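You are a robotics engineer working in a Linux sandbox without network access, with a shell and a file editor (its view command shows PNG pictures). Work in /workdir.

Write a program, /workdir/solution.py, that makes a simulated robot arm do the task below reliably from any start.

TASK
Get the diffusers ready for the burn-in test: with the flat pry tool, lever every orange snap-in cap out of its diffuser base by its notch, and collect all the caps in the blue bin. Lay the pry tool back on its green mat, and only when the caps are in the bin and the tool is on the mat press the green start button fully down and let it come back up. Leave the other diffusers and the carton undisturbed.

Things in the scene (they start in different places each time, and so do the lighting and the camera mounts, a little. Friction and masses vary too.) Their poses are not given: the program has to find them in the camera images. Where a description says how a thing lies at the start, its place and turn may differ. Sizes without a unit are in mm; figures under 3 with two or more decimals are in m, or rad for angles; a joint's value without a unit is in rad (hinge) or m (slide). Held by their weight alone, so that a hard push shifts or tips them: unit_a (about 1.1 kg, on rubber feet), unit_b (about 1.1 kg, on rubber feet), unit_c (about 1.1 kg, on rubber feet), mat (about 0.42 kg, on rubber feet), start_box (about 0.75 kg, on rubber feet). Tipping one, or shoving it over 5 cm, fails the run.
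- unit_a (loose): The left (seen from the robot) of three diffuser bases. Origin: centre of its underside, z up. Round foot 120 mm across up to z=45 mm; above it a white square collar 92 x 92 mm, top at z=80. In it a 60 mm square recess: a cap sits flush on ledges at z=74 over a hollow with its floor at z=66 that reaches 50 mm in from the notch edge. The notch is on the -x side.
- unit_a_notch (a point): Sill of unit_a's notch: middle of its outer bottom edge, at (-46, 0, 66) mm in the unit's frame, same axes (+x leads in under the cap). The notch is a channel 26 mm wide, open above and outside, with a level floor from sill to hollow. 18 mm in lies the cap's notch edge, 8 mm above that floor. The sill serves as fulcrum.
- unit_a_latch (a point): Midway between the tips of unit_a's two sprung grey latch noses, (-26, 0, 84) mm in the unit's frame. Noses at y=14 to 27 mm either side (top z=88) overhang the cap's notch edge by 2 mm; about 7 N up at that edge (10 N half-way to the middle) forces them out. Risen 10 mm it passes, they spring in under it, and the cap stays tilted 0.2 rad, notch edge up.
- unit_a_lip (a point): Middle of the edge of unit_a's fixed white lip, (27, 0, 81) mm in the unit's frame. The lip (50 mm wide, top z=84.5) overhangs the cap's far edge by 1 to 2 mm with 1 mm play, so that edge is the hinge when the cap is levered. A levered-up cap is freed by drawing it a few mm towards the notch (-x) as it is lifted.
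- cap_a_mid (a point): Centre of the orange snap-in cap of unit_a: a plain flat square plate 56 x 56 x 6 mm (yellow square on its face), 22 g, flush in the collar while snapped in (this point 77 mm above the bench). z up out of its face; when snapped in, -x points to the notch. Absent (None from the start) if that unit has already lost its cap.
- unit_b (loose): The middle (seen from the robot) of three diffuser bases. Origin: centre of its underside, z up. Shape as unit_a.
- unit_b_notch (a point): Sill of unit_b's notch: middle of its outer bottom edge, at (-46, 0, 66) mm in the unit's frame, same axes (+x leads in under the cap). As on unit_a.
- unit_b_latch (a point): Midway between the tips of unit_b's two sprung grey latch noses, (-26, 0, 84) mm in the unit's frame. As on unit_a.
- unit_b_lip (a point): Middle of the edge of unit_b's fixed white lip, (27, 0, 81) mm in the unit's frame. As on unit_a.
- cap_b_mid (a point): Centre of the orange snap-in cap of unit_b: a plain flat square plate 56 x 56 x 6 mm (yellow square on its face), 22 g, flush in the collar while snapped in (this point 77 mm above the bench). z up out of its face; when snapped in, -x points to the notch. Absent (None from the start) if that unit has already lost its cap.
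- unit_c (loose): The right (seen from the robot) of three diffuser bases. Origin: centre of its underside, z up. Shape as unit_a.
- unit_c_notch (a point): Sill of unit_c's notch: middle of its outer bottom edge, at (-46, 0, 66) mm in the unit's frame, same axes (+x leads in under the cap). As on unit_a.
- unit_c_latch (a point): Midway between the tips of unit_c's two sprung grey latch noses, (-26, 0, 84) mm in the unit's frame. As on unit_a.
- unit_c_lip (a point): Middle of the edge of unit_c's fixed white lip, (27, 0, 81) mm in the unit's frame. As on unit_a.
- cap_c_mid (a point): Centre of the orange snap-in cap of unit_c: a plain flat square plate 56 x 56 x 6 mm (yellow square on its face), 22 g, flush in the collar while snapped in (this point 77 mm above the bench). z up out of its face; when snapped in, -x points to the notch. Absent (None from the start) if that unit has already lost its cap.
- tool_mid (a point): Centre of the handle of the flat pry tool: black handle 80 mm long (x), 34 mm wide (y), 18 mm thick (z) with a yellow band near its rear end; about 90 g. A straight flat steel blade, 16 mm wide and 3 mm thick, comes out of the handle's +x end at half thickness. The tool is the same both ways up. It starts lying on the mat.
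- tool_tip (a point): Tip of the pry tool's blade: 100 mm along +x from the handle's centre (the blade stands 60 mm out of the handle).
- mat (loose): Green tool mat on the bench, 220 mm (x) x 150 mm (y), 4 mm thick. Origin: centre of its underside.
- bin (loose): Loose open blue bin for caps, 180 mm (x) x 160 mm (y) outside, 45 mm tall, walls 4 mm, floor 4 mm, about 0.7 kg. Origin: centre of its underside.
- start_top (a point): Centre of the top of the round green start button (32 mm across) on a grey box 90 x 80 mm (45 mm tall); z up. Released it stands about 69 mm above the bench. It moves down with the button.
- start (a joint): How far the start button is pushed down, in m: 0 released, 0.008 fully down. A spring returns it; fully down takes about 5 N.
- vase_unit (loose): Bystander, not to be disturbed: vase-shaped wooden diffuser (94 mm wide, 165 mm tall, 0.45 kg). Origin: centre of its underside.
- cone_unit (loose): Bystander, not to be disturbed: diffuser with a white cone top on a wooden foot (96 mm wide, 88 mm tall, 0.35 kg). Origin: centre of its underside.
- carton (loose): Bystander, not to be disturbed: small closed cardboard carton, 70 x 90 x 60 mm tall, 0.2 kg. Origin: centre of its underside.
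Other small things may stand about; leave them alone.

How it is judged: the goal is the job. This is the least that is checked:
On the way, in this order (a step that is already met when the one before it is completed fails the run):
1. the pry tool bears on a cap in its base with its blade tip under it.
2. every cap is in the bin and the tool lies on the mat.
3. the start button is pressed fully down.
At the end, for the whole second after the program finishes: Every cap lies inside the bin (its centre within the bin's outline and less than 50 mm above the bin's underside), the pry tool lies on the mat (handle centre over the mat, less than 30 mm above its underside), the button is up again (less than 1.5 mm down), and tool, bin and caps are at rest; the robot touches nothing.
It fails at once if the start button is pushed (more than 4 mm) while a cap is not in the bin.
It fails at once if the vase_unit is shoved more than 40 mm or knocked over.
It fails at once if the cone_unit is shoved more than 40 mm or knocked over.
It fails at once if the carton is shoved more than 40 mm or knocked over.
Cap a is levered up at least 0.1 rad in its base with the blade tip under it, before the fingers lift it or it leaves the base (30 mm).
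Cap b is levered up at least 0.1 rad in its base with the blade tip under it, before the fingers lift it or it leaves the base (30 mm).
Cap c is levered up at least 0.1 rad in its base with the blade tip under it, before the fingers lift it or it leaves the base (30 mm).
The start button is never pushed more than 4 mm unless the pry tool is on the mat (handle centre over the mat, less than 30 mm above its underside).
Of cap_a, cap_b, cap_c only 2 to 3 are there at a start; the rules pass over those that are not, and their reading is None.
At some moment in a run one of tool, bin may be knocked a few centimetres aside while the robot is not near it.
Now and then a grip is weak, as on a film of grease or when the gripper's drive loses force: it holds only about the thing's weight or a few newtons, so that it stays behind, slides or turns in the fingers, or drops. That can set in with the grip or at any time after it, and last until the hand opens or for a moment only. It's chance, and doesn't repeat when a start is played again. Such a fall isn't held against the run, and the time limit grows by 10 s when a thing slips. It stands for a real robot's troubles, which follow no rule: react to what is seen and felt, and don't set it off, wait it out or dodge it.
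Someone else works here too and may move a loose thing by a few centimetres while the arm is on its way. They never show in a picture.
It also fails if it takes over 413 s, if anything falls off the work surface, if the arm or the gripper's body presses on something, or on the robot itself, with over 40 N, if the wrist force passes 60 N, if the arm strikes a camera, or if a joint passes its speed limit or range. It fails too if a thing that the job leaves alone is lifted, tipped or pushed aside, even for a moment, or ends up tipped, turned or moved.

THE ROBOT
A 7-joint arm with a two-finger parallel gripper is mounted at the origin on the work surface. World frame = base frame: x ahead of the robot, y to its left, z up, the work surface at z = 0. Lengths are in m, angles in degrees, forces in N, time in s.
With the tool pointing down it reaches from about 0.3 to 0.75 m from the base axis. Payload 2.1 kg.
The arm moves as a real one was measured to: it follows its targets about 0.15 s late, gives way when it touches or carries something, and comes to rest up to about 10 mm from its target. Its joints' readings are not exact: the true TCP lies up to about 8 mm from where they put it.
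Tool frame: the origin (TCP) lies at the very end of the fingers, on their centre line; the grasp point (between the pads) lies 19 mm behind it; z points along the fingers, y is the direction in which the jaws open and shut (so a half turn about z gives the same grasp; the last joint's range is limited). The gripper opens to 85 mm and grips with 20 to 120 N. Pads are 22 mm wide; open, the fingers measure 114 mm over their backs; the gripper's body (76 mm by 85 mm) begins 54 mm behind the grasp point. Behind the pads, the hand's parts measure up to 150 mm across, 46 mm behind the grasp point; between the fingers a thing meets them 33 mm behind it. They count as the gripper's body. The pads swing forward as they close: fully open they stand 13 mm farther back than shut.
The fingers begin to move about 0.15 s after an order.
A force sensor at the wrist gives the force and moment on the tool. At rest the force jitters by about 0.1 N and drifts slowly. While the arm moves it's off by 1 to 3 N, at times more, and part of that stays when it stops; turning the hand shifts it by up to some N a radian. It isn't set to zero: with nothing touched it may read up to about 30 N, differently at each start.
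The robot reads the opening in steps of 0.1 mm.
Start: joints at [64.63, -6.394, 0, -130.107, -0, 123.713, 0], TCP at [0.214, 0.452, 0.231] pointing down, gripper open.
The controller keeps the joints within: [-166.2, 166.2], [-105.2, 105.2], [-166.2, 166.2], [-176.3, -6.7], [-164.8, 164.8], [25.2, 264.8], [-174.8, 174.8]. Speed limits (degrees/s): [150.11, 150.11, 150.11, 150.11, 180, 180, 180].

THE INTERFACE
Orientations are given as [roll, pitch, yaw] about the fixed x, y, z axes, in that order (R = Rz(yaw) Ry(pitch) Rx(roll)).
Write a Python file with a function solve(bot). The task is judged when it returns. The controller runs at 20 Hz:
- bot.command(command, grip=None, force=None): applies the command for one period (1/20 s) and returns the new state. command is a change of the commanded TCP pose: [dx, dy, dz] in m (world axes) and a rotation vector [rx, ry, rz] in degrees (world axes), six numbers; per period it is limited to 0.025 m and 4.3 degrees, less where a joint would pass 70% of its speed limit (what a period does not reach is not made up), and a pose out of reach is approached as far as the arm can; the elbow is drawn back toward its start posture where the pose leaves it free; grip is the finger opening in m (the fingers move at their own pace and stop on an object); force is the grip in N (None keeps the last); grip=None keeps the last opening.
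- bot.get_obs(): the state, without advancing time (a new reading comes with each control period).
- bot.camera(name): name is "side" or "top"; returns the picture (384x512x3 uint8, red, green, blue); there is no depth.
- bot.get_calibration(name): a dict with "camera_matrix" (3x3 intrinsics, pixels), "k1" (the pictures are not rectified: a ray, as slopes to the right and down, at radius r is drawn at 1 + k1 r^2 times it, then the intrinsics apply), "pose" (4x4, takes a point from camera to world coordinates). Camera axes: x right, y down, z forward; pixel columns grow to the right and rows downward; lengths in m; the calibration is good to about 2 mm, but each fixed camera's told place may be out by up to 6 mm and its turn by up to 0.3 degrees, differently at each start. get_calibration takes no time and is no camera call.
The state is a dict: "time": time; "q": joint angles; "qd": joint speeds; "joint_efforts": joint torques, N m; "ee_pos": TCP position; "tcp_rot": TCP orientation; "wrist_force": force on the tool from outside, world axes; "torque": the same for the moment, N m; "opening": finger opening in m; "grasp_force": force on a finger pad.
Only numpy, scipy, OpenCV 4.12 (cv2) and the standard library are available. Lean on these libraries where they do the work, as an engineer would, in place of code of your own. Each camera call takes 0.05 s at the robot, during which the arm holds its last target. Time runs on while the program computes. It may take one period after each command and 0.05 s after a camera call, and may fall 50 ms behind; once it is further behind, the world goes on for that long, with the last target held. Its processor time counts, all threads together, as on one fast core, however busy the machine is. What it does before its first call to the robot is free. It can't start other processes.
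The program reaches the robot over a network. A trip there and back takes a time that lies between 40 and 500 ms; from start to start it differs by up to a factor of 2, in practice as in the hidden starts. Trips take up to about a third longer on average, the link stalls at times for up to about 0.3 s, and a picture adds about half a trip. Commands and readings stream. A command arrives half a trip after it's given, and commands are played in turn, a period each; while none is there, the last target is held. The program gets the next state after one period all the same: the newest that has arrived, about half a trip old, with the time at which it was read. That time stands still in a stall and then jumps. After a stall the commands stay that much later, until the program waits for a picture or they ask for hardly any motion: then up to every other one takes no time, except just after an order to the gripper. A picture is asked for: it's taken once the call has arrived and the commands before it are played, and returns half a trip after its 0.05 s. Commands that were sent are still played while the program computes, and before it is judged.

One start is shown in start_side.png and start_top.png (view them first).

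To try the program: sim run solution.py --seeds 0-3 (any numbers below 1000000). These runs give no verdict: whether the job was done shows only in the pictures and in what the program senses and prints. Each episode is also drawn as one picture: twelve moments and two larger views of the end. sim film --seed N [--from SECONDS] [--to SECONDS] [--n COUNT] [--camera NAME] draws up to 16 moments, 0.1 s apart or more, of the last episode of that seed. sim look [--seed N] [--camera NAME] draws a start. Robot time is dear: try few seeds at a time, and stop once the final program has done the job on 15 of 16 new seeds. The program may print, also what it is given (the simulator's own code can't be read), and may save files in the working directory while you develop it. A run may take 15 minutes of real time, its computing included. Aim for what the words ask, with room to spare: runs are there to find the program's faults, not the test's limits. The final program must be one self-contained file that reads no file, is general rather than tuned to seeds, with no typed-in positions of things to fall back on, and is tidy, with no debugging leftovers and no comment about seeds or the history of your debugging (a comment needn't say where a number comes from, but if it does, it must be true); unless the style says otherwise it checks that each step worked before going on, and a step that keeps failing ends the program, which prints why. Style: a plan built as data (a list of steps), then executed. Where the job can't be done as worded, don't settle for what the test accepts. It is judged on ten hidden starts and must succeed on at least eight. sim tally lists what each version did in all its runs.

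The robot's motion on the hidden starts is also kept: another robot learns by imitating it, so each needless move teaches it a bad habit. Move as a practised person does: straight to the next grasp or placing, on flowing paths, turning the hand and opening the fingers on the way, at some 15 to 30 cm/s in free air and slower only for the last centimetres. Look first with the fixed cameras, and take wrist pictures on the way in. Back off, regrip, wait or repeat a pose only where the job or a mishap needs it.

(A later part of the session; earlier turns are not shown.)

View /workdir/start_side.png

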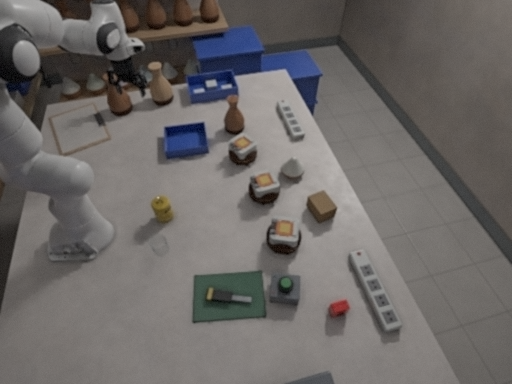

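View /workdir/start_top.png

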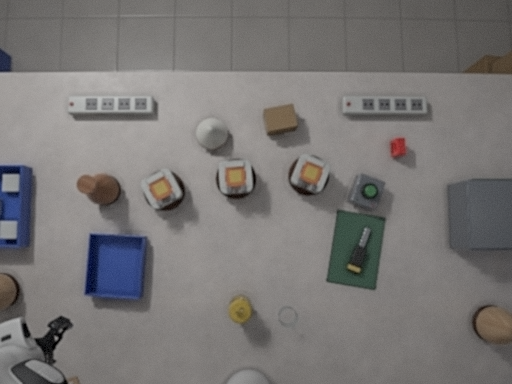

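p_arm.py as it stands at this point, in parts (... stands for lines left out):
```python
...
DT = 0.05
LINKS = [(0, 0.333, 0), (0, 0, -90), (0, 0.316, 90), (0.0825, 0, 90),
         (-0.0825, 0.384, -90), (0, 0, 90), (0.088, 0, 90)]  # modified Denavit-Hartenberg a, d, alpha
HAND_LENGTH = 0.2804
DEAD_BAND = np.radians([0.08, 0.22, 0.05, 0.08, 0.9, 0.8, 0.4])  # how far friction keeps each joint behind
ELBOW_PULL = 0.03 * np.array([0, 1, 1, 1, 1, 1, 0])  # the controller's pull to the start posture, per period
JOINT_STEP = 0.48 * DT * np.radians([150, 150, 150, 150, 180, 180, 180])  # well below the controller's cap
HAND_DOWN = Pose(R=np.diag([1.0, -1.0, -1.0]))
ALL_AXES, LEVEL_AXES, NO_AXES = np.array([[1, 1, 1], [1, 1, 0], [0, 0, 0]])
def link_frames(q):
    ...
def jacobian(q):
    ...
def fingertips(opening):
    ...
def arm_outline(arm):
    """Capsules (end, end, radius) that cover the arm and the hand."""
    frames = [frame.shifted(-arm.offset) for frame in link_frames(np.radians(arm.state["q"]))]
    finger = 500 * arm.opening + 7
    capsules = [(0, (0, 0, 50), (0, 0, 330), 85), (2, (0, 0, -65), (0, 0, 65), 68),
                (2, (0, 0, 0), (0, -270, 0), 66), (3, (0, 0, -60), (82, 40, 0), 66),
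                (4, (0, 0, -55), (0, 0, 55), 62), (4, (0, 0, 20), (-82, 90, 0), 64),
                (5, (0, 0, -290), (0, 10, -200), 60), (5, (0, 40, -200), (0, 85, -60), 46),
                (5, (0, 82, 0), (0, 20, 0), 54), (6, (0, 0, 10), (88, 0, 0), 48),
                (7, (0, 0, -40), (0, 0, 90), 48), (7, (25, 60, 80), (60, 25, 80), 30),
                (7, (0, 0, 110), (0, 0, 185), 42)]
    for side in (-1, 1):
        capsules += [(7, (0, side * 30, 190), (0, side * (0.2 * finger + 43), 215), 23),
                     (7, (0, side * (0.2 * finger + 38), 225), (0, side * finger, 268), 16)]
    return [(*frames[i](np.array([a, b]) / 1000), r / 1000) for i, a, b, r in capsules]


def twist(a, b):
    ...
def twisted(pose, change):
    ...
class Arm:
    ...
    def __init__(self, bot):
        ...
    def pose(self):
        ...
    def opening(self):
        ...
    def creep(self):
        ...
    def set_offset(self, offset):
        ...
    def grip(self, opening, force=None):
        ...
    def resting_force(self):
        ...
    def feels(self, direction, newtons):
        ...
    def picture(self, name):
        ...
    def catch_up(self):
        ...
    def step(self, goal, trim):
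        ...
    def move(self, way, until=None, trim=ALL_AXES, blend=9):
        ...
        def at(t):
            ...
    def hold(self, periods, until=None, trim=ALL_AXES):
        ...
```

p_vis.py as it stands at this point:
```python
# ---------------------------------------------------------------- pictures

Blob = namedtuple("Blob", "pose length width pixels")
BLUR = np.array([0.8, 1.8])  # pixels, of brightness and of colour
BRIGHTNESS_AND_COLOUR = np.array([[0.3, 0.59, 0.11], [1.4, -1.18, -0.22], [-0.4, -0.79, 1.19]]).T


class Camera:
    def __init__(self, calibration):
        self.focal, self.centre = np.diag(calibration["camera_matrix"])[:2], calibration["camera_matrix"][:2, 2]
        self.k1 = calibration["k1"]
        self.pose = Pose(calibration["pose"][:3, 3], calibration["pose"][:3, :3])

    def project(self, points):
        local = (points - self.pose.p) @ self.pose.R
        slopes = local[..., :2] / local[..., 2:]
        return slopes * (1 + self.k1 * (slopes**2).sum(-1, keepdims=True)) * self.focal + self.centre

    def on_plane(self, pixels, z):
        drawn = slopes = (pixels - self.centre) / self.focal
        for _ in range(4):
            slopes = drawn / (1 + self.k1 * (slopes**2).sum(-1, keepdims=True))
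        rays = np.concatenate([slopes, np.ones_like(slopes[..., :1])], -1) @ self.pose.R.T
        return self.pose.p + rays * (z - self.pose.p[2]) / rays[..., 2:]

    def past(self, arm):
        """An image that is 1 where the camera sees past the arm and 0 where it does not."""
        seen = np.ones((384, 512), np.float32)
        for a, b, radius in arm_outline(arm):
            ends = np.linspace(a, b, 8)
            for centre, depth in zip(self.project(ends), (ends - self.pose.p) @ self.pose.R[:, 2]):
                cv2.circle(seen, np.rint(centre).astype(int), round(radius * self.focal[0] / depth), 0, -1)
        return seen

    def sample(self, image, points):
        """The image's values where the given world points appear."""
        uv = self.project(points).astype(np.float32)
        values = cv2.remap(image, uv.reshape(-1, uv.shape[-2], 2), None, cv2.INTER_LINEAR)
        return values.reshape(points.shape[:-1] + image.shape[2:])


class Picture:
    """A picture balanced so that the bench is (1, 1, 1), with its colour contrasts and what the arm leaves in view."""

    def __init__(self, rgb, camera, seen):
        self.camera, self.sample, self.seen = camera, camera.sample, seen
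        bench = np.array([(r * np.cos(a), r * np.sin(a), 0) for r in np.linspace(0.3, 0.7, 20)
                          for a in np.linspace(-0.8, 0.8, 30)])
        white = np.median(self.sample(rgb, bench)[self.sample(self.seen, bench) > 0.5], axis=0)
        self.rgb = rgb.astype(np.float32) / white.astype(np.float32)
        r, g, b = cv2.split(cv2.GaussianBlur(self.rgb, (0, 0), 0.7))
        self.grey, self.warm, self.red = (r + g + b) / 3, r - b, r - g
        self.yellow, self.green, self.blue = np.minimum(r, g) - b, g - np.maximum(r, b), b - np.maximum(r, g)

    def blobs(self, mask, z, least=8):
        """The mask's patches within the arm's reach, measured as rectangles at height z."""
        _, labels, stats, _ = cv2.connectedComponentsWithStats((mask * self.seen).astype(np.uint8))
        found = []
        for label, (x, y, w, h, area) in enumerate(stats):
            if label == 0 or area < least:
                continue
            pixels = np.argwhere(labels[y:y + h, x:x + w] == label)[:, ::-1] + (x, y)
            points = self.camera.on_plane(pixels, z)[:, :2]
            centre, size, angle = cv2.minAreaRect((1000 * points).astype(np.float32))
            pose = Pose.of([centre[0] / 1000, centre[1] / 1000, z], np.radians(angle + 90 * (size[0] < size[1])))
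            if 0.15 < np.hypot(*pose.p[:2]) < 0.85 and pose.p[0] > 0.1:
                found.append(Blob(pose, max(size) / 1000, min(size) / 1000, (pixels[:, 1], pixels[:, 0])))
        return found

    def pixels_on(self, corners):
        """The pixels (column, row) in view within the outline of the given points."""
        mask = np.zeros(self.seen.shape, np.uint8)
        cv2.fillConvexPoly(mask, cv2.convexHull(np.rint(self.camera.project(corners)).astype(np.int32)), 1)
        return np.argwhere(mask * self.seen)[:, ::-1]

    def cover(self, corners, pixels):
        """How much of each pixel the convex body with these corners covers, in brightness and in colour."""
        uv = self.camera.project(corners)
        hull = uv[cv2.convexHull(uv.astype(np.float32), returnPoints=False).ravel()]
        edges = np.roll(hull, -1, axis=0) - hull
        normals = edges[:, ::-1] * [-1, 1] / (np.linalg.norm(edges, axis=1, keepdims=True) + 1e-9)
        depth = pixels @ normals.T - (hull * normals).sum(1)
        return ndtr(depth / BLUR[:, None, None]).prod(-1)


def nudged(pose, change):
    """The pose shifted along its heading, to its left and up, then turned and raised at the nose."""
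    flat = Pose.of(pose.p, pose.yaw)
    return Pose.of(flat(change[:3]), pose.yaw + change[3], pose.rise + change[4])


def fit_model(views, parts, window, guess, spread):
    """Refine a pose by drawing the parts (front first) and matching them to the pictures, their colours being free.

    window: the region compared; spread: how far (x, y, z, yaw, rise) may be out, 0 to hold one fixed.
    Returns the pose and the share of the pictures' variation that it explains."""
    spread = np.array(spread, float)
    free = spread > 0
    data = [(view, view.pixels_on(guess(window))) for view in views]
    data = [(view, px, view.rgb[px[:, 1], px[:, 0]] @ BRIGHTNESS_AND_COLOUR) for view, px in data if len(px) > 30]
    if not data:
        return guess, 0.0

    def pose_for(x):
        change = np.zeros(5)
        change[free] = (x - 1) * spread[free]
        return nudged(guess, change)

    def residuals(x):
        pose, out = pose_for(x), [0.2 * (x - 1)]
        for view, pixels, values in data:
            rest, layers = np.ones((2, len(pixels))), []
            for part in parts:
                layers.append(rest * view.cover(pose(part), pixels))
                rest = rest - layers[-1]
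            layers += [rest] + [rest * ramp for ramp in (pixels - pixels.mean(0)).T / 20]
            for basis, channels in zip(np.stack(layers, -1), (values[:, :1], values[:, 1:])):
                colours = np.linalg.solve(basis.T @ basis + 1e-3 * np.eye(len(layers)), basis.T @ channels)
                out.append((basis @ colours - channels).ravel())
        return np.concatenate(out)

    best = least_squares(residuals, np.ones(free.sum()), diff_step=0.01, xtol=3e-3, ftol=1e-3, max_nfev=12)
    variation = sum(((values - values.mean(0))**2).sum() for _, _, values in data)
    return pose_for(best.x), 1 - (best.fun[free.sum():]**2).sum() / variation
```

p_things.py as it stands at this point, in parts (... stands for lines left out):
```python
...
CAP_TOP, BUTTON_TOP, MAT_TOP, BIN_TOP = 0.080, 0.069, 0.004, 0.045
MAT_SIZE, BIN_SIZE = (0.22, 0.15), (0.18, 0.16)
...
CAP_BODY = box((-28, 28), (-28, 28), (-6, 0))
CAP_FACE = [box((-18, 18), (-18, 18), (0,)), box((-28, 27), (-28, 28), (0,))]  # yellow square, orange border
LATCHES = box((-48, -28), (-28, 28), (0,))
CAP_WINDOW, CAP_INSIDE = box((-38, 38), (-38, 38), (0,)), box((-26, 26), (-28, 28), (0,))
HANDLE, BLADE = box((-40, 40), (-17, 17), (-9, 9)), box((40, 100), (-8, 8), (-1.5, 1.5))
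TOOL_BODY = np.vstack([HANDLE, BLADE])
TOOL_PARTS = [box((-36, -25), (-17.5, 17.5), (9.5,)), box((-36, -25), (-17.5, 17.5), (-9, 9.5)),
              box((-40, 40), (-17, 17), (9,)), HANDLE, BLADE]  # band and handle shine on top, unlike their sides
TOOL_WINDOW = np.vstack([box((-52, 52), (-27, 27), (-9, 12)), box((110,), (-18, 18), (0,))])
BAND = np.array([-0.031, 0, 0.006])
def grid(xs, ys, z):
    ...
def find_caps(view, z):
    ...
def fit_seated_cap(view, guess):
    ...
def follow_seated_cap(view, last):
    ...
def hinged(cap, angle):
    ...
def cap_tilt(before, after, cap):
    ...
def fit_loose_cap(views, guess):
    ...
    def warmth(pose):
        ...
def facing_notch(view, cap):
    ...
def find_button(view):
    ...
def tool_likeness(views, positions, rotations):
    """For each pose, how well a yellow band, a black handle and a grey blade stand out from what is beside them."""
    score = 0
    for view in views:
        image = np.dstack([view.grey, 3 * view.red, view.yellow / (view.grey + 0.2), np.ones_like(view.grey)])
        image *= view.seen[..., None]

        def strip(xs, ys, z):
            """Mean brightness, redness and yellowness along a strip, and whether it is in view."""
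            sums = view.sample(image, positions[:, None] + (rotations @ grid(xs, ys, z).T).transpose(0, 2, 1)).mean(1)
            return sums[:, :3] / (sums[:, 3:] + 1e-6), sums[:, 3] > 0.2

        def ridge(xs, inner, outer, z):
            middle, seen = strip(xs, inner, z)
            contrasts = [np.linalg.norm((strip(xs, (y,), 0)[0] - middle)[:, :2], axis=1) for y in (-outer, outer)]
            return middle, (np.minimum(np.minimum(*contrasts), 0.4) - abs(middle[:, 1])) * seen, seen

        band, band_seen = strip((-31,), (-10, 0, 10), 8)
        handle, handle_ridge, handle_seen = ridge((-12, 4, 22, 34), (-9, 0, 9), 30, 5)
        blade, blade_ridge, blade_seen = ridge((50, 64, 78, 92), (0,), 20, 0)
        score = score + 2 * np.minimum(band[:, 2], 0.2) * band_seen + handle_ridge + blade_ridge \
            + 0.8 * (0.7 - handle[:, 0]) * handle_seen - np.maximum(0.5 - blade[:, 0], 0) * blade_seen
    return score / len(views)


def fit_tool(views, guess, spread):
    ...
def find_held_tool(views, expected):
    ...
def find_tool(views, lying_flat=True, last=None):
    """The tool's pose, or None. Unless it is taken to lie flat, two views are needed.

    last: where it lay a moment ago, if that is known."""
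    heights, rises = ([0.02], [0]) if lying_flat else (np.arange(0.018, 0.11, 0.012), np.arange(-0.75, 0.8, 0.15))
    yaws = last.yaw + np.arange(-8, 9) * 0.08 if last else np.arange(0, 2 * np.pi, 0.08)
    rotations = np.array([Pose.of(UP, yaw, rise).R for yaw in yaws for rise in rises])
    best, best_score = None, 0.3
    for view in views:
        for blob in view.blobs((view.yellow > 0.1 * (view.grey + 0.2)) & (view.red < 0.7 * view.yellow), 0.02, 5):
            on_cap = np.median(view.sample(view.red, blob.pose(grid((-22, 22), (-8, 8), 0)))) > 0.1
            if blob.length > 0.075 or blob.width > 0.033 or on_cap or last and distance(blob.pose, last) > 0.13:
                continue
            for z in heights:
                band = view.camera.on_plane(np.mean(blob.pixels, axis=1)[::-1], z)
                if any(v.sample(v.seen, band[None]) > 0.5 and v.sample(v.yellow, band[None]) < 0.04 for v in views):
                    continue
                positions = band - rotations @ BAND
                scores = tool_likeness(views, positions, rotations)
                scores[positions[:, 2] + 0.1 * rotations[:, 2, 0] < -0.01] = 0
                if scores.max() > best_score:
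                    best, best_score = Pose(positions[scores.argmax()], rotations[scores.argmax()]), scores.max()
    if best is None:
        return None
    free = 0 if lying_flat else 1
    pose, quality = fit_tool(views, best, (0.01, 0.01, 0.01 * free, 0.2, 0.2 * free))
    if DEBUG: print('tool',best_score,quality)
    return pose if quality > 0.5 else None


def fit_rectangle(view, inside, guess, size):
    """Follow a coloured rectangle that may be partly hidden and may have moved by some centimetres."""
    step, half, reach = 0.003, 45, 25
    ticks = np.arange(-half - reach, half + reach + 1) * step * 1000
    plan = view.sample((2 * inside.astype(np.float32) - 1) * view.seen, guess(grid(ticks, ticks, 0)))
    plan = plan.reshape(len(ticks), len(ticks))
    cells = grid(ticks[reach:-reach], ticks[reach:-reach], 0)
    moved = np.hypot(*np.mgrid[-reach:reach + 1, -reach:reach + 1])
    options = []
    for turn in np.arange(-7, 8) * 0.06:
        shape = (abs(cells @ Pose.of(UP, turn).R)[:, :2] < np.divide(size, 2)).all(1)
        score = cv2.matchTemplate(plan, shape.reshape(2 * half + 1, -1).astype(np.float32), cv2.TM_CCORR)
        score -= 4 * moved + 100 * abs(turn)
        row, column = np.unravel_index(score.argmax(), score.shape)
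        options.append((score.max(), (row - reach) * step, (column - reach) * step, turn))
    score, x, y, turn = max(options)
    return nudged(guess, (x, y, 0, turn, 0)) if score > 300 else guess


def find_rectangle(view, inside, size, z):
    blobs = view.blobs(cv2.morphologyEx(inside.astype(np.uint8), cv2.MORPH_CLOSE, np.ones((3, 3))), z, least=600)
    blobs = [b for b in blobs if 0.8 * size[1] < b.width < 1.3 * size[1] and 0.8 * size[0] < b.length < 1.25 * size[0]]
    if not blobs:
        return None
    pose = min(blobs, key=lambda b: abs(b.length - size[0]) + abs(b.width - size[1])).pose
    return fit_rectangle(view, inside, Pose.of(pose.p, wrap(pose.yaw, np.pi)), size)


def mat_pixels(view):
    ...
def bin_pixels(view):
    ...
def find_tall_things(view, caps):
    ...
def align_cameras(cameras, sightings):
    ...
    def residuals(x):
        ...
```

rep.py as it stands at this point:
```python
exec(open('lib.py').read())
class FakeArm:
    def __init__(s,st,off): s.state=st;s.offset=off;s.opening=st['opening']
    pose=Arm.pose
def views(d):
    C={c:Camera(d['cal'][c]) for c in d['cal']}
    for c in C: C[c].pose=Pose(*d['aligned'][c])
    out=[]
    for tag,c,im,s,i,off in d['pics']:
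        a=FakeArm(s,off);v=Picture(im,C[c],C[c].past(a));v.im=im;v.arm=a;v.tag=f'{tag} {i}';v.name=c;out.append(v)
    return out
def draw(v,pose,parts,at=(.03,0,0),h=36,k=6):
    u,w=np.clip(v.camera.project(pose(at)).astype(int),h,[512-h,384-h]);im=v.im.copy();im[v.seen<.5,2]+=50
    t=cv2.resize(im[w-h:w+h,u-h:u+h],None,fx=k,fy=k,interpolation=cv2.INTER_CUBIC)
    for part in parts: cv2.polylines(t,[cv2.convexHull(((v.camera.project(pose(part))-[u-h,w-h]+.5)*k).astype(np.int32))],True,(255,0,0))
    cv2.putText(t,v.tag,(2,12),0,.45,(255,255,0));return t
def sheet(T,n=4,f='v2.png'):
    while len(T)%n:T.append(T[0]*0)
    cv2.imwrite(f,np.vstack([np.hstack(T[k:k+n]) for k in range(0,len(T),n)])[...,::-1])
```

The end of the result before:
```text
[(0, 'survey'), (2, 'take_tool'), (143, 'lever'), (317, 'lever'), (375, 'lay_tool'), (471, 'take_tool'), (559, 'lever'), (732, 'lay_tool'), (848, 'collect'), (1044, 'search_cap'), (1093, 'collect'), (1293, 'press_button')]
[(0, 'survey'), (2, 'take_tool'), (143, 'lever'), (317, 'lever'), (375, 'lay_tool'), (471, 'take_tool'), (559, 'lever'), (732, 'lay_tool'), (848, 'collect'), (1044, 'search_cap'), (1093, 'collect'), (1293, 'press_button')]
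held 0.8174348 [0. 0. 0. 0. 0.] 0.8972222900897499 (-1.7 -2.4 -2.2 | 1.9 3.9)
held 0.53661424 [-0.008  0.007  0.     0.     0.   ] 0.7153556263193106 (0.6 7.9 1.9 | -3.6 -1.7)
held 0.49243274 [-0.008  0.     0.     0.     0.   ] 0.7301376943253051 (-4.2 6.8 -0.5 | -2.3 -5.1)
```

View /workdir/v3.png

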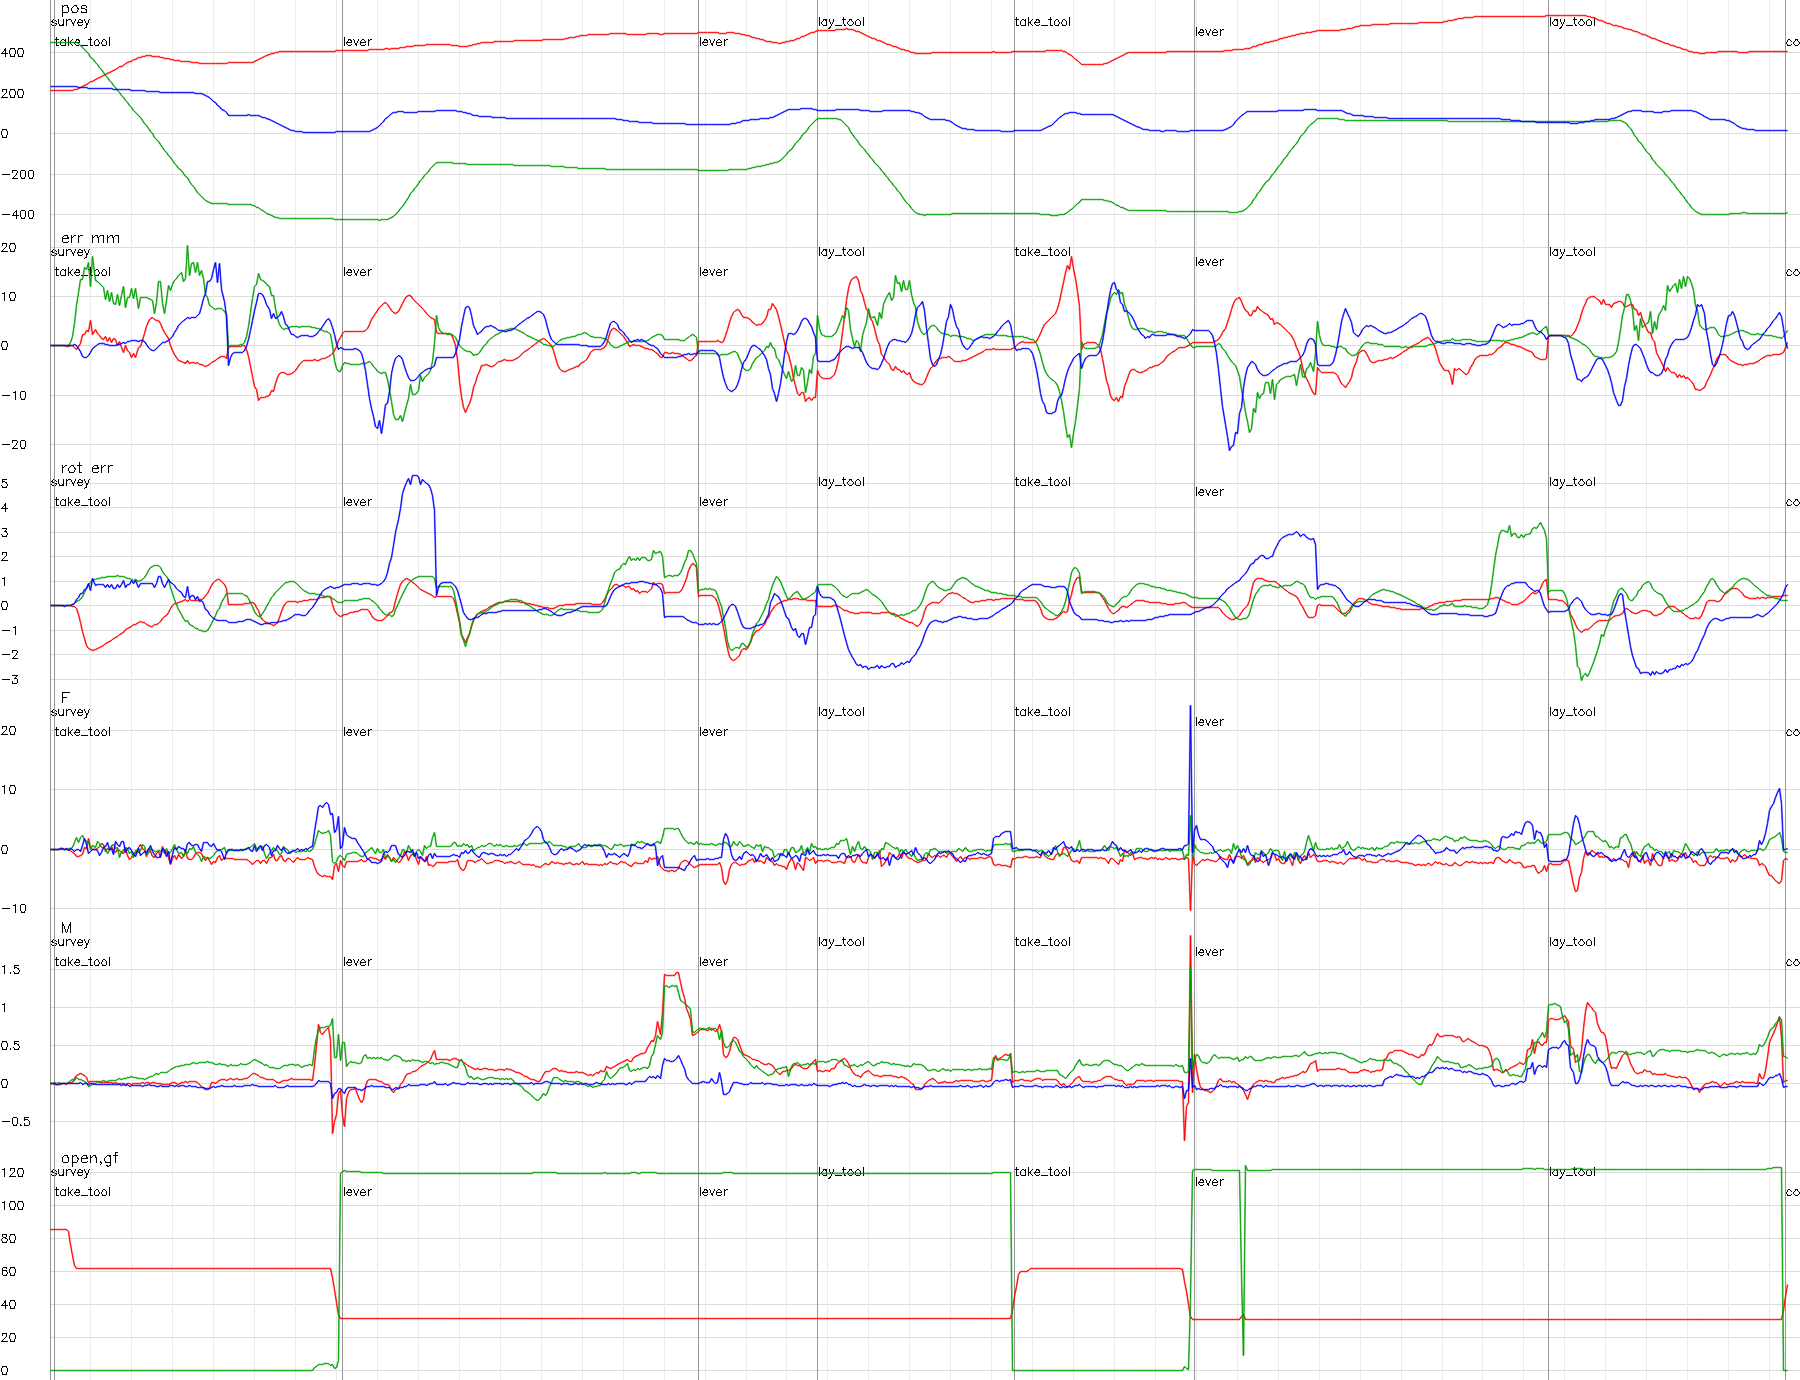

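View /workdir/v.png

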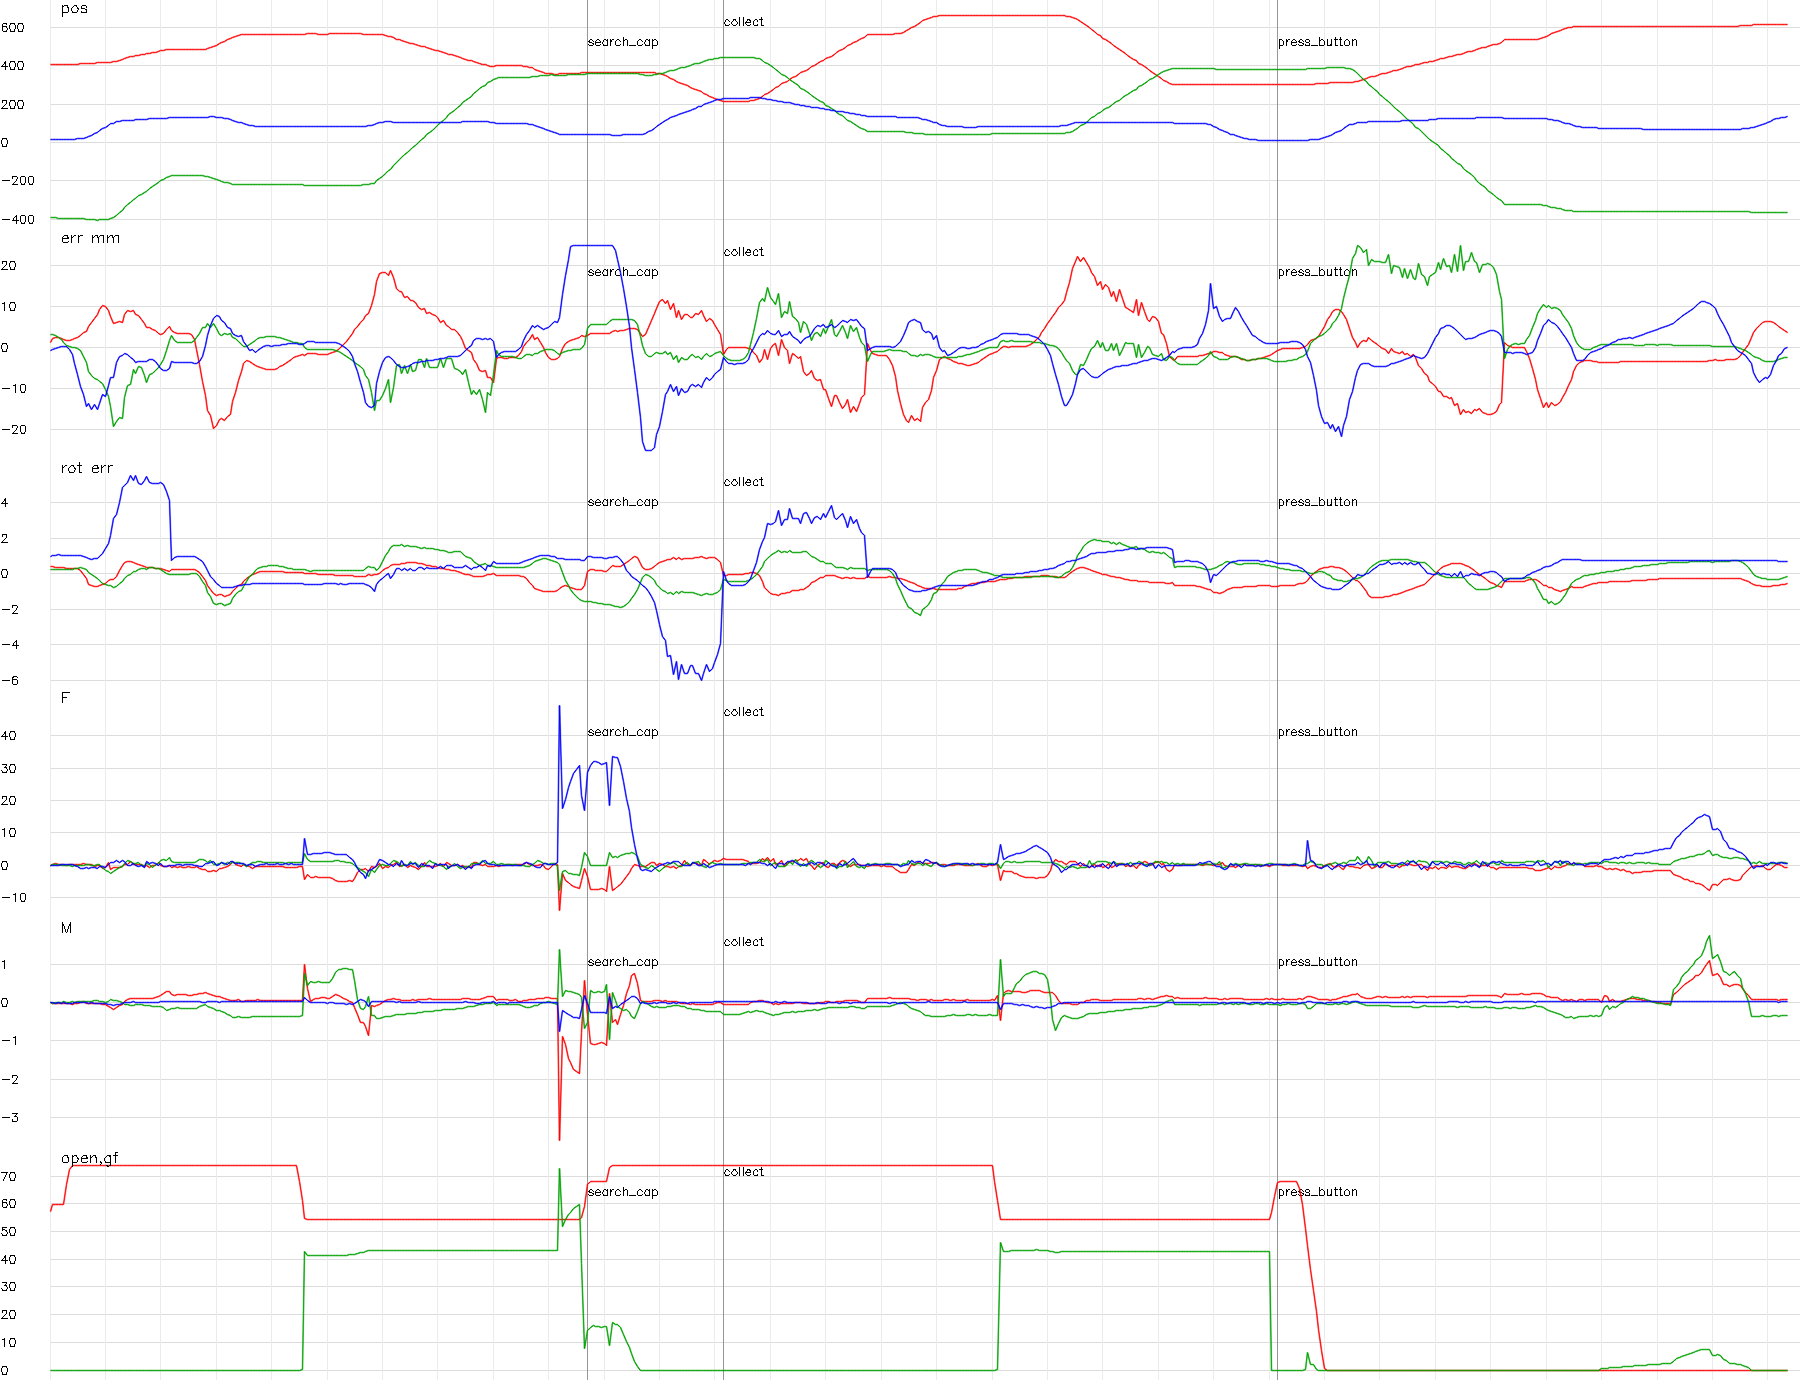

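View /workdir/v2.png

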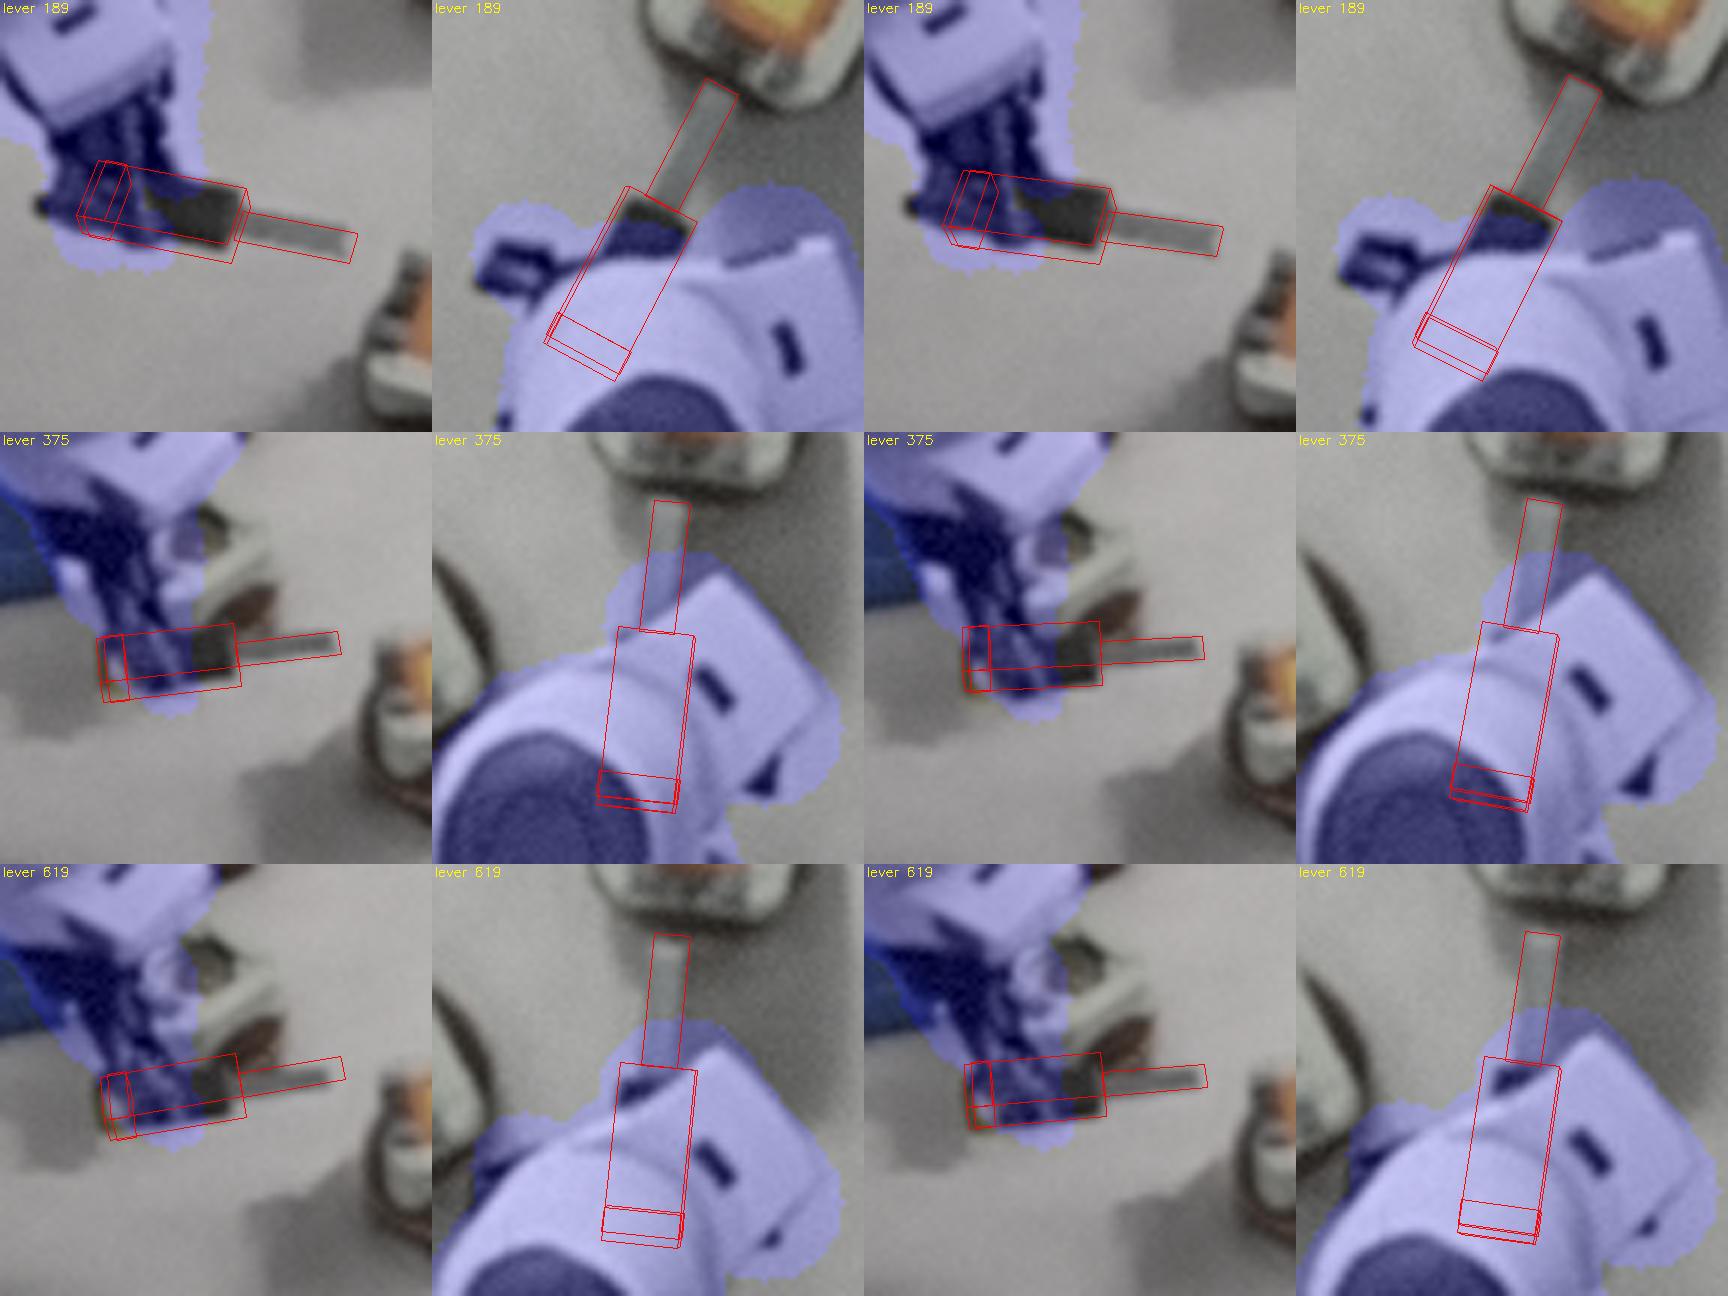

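```bash
cd /workdir; python3 - <<'E'
s=open('p_arm.py').read()
s=s.replace("(7, (25, 60, 80), (60, 25, 80), 30)","(7, (32, 52, 80), (52, 32, 80), 31)").replace("268), 16)","268), 14)").replace("215), 23)","215), 21)")
open('p_arm.py','w').write(s)

s=open('p_vis.py').read()
s=s.replace('''        self.pose = Pose(calibration["pose"][:3, 3], calibration["pose"][:3, :3])
''','''        self.pose = Pose(calibration["pose"][:3, 3], calibration["pose"][:3, :3])
        self.backdrop = None  # its picture of the bench before the arm came in
''')
s=s.replace("def fit_model(views, parts, window, guess, spread):","def fit_model(views, parts, window, guess, spread, backdrop=False):")
s=s.replace('''0 to hold one fixed.
''','''0 to hold one fixed;
    backdrop: the cameras' first pictures show what is behind the parts.
''')
s=s.replace('''    data = [(view, view.pixels_on(guess(window))) for view in views]
    data = [(view, px, view.rgb[px[:, 1], px[:, 0]] @ BRIGHTNESS_AND_COLOUR) for view, px in data if len(px) > 30]
''','''    data = []
    for view in views:
        pixels = view.pixels_on(guess(window))
        if len(pixels) > 30:
            index = pixels[:, 1], pixels[:, 0]
            behind = [np.ones(len(pixels)), *(pixels - pixels.mean(0)).T / 20]
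            behind += list(view.camera.backdrop[index].T) if backdrop else []
            data.append((view, pixels, view.rgb[index] @ BRIGHTNESS_AND_COLOUR, behind))
''')
s=s.replace("for view, pixels, values in data:","for view, pixels, values, behind in data:").replace("layers += [rest] + [rest * ramp for ramp in (pixels - pixels.mean(0)).T / 20]","layers += [rest * pattern for pattern in behind]").replace("for _, _, values in data)","for _, _, values, _ in data)")
open('p_vis.py','w').write(s)

s=open('p_things.py').read()
a=s.index('def fit_rectangle');b=s.index('def find_rectangle')
s=s[:a]+'''def fit_rectangle(view, inside, guess, size):
    """Follow a coloured box on the bench that may be partly hidden and may have moved by some centimetres.

    guess is the pose of its top; inside marks the pixels of its colour."""
    step, half, reach = 0.003, 50, 24
    ticks = np.arange(-half - reach, half + reach + 1) * step * 1000
    plan = view.sample((2 * inside.astype(np.float32) - 1) * view.seen, guess(grid(ticks, ticks, 0)))
    plan = plan.reshape(len(ticks), len(ticks))
    corners = box((-500 * size[0], 500 * size[0]), (-500 * size[1], 500 * size[1]), (0, -1000 * guess.p[2]))
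    moved = np.hypot(*np.mgrid[-reach:reach + 1, -reach:reach + 1])
    options = []
    for turn in np.arange(-6, 7) * 0.07:
        outline = view.camera.on_plane(view.camera.project(nudged(guess, (0, 0, 0, turn, 0))(corners)), guess.p[2])
        cells = np.rint(guess.inv()(outline)[:, 1::-1] / step + half).astype(np.int32)
        shape = cv2.fillConvexPoly(np.zeros((2 * half + 1,) * 2, np.float32), cv2.convexHull(cells), 1)
        score = cv2.matchTemplate(plan, shape, cv2.TM_CCORR) - 4 * moved - 100 * abs(turn)
        row, column = np.unravel_index(score.argmax(), score.shape)
        options.append((score.max(), (row - reach) * step, (column - reach) * step, turn))
    score, x, y, turn = max(options)
    return nudged(guess, (x, y, 0, turn, 0)) if score > 300 else guess


'''+s[b:]
open('p_things.py','w').write(s)
s=open('rep.py').read()
s=s.replace("out.append(v)\n","out.append(v)\n        if C[c].backdrop is None: C[c].backdrop=v.rgb\n")
open('rep.py','w').write(s)
E
cat > t16.py <<'E'
exec(open('rep.py').read())
V=views(load(sys.argv[1]));T=[]
P3=[TOOL_PARTS[1],HANDLE,BLADE];P4=TOOL_PARTS[1:]
for k in range(len(V)-1):
  if V[k].tag.startswith('lever') and V[k].name=='side' and V[k+1].name=='top' and V[k].tag==V[k+1].tag:
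    hold=hand_at([.001,0,-.0065],0,np.radians(9.8));e=V[k+1].arm.pose@hold.inv();print(V[k].tag)
    for nm,parts in(('3',P3),('4',P4),('5',TOOL_PARTS)):
     for bd in(0,1):
      o=[]
      for vs,sp in(([V[k+1]],(.01,.01,0,0,0)),([V[k]],(.01,.01,0,0,0)),(V[k:k+2],(.01,.01,0,0,0)),(V[k:k+2],(.01,.01,.004,.04,.1))):
        p,q=fit_model(vs,parts,TOOL_WINDOW,e,sp,bd);o.append(fmt(BLADE_TIP.inv()@e.inv()@p@BLADE_TIP)+'%.2f'%q)
      print(' ',nm,bd,*o)
b=find_rectangle(V[0],bin_pixels(V[0]),BIN_SIZE,BIN_TOP)
for v in V:
    print(v.tag,v.name,fmt(fit_rectangle(v,bin_pixels(v),b,BIN_SIZE)),'%.2f'%v.sample(v.seen,b(grid(range(-90, 91, 30), range(-80, 81, 40), 0))).mean())
E
python3 t16.py logs/s1a.pkl
```

```text
lever 189
  3 0 (-2.5 -1.7 0.1 | 0.0 -0.0)0.80 (-5.4 2.5 0.2 | 0.0 -0.0)0.93 (-3.7 0.9 0.1 | 0.0 -0.0)0.85 (-3.4 -0.7 4.5 | 0.2 -1.5)0.88
  3 1 (-2.0 -1.8 0.1 | 0.0 -0.0)0.95 (-5.3 2.5 0.2 | 0.0 -0.0)0.93 (-3.4 0.8 0.1 | 0.0 -0.0)0.90 (-3.1 -0.4 4.8 | 0.7 -1.6)0.94
  4 0 (-2.5 -1.2 0.1 | 0.0 -0.0)0.80 (-3.2 0.1 0.1 | 0.0 -0.0)0.92 (-2.4 -0.7 0.1 | 0.0 -0.0)0.87 (-1.7 1.1 3.8 | 1.9 3.7)0.89
  4 1 (-1.5 -1.0 0.1 | 0.0 -0.0)0.96 (-3.6 0.5 0.1 | 0.0 -0.0)0.92 (-1.8 -0.7 0.1 | 0.0 -0.0)0.93 (-1.3 1.1 4.2 | 2.0 3.7)0.95
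  5 0 (-2.5 -1.2 0.1 | 0.0 -0.0)0.80 (-3.2 0.1 0.1 | 0.0 -0.0)0.92 (-2.4 -0.7 0.1 | 0.0 -0.0)0.87 (-1.7 1.1 3.8 | 1.9 3.7)0.89
  5 1 (-1.5 -1.0 0.1 | 0.0 -0.0)0.96 (-3.6 0.5 0.1 | 0.0 -0.0)0.92 (-1.8 -0.7 0.1 | 0.0 -0.0)0.93 (-1.3 1.1 4.2 | 2.0 3.7)0.95
lever 375
  3 0 (1.0 2.7 0.0 | 0.0 0.0)0.90 (-0.3 5.3 0.0 | 0.0 0.0)0.76 (0.1 4.4 0.0 | 0.0 0.0)0.81 (0.4 2.0 -0.9 | -3.7 -0.4)0.82
  3 1 (1.7 2.4 -0.0 | 0.0 0.0)0.98 (-1.5 4.5 0.0 | 0.0 0.0)0.94 (-0.3 3.7 0.0 | 0.0 0.0)0.94 (-0.2 1.5 -0.4 | -3.1 -0.9)0.96
  4 0 (1.0 2.7 0.0 | 0.0 0.0)0.90 (0.1 4.9 0.0 | 0.0 0.0)0.76 (0.3 3.8 0.0 | 0.0 0.0)0.81 (0.7 2.3 -1.5 | -3.6 -1.1)0.83
  4 1 (1.8 2.5 -0.0 | 0.0 0.0)0.98 (-1.1 3.3 0.0 | 0.0 0.0)0.93 (0.1 2.8 0.0 | 0.0 0.0)0.95 (0.2 1.8 -1.1 | -3.2 -1.1)0.96
  5 0 (1.0 2.7 0.0 | 0.0 0.0)0.90 (-0.1 5.0 0.0 | 0.0 0.0)0.76 (0.3 3.8 0.0 | 0.0 0.0)0.81 (0.7 2.3 -2.2 | -4.1 -1.5)0.83
  5 1 (1.8 2.5 -0.0 | 0.0 0.0)0.98 (-1.5 3.4 0.0 | 0.0 0.0)0.93 (-0.0 2.8 0.0 | 0.0 0.0)0.94 (0.1 1.5 -0.4 | -3.7 -0.5)0.96
lever 619
  3 0 (-3.5 2.7 0.3 | 0.0 -0.0)0.86 (-4.6 1.4 0.4 | 0.0 -0.0)0.68 (-4.2 2.0 0.3 | 0.0 -0.0)0.75 (-4.5 1.9 -8.4 | -4.0 -2.9)0.78
  3 1 (-3.2 2.2 0.3 | 0.0 -0.0)0.97 (-7.0 -0.3 0.5 | 0.0 -0.0)0.91 (-6.0 0.7 0.5 | 0.0 -0.0)0.93 (-6.5 1.8 -8.4 | -1.5 -5.3)0.96
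  4 0 (-3.4 2.7 0.3 | 0.0 -0.0)0.86 (-4.0 -0.1 0.3 | 0.0 -0.0)0.69 (-3.7 1.7 0.3 | 0.0 -0.0)0.76 (-4.3 2.2 -9.2 | -2.4 -5.2)0.78
  4 1 (-3.1 2.5 0.2 | 0.0 -0.0)0.98 (-6.3 -4.7 0.5 | 0.0 -0.0)0.93 (-5.6 -0.4 0.4 | 0.0 -0.0)0.93 (-5.9 1.8 -8.6 | -1.9 -5.0)0.96
  5 0 (-3.4 2.7 0.3 | 0.0 -0.0)0.86 (-4.0 -0.2 0.3 | 0.0 -0.0)0.69 (-3.7 1.7 0.3 | 0.0 -0.0)0.75 (-4.5 2.2 -9.3 | -2.6 -5.3)0.78
  5 1 (-3.1 2.5 0.2 | 0.0 -0.0)0.98 (-7.0 -5.1 0.5 | 0.0 -0.0)0.94 (-5.8 -0.5 0.4 | 0.0 -0.0)0.93 (-6.1 1.8 -8.7 | -1.9 -5.3)0.96
survey 2 top (380.8 341.6 45.0 | -2.9 0.0) 1.00
survey 2 side (380.8 341.6 45.0 | -2.9 0.0) 1.00
take_tool 87 top (380.8 341.6 45.0 | -2.9 0.0) 1.00
lever 189 side (380.5 335.6 45.0 | -2.9 0.0) 0.36
lever 189 top (380.8 341.6 45.0 | -2.9 0.0) 1.00
lever 300 side (380.8 341.6 45.0 | -2.9 0.0) 0.94
lever 317 side (383.8 341.5 45.0 | -2.9 0.0) 0.89
lever 375 side (380.9 344.6 45.0 | -2.9 0.0) 0.51
lever 375 top (380.8 341.6 45.0 | -2.9 0.0) 0.99
take_tool 504 side (380.8 341.6 45.0 | -2.9 0.0) 1.00
lever 619 side (381.1 347.6 45.0 | -2.9 0.0) 0.37
lever 619 top (380.8 341.6 45.0 | -2.9 0.0) 1.00
lever 732 side (380.8 341.6 45.0 | -2.9 0.0) 0.00
collect 894 top (344.6 397.5 45.0 | -2.9 0.0) 1.00
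collect 1011 side (338.7 400.8 45.0 | 1.1 0.0) 0.92
search_cap 1093 top (347.5 397.4 45.0 | -2.9 0.0) 1.00
search_cap 1093 side (347.5 397.4 45.0 | -2.9 0.0) 1.00
collect 1145 top (347.5 397.4 45.0 | -2.9 0.0) 0.84
collect 1256 top (347.5 397.4 45.0 | -2.9 0.0) 0.94
press_button 1375 top (347.5 397.4 45.0 | -2.9 0.0) 1.00
press_button 1375 side (380.8 341.6 45.0 | -2.9 0.0) 0.07
```

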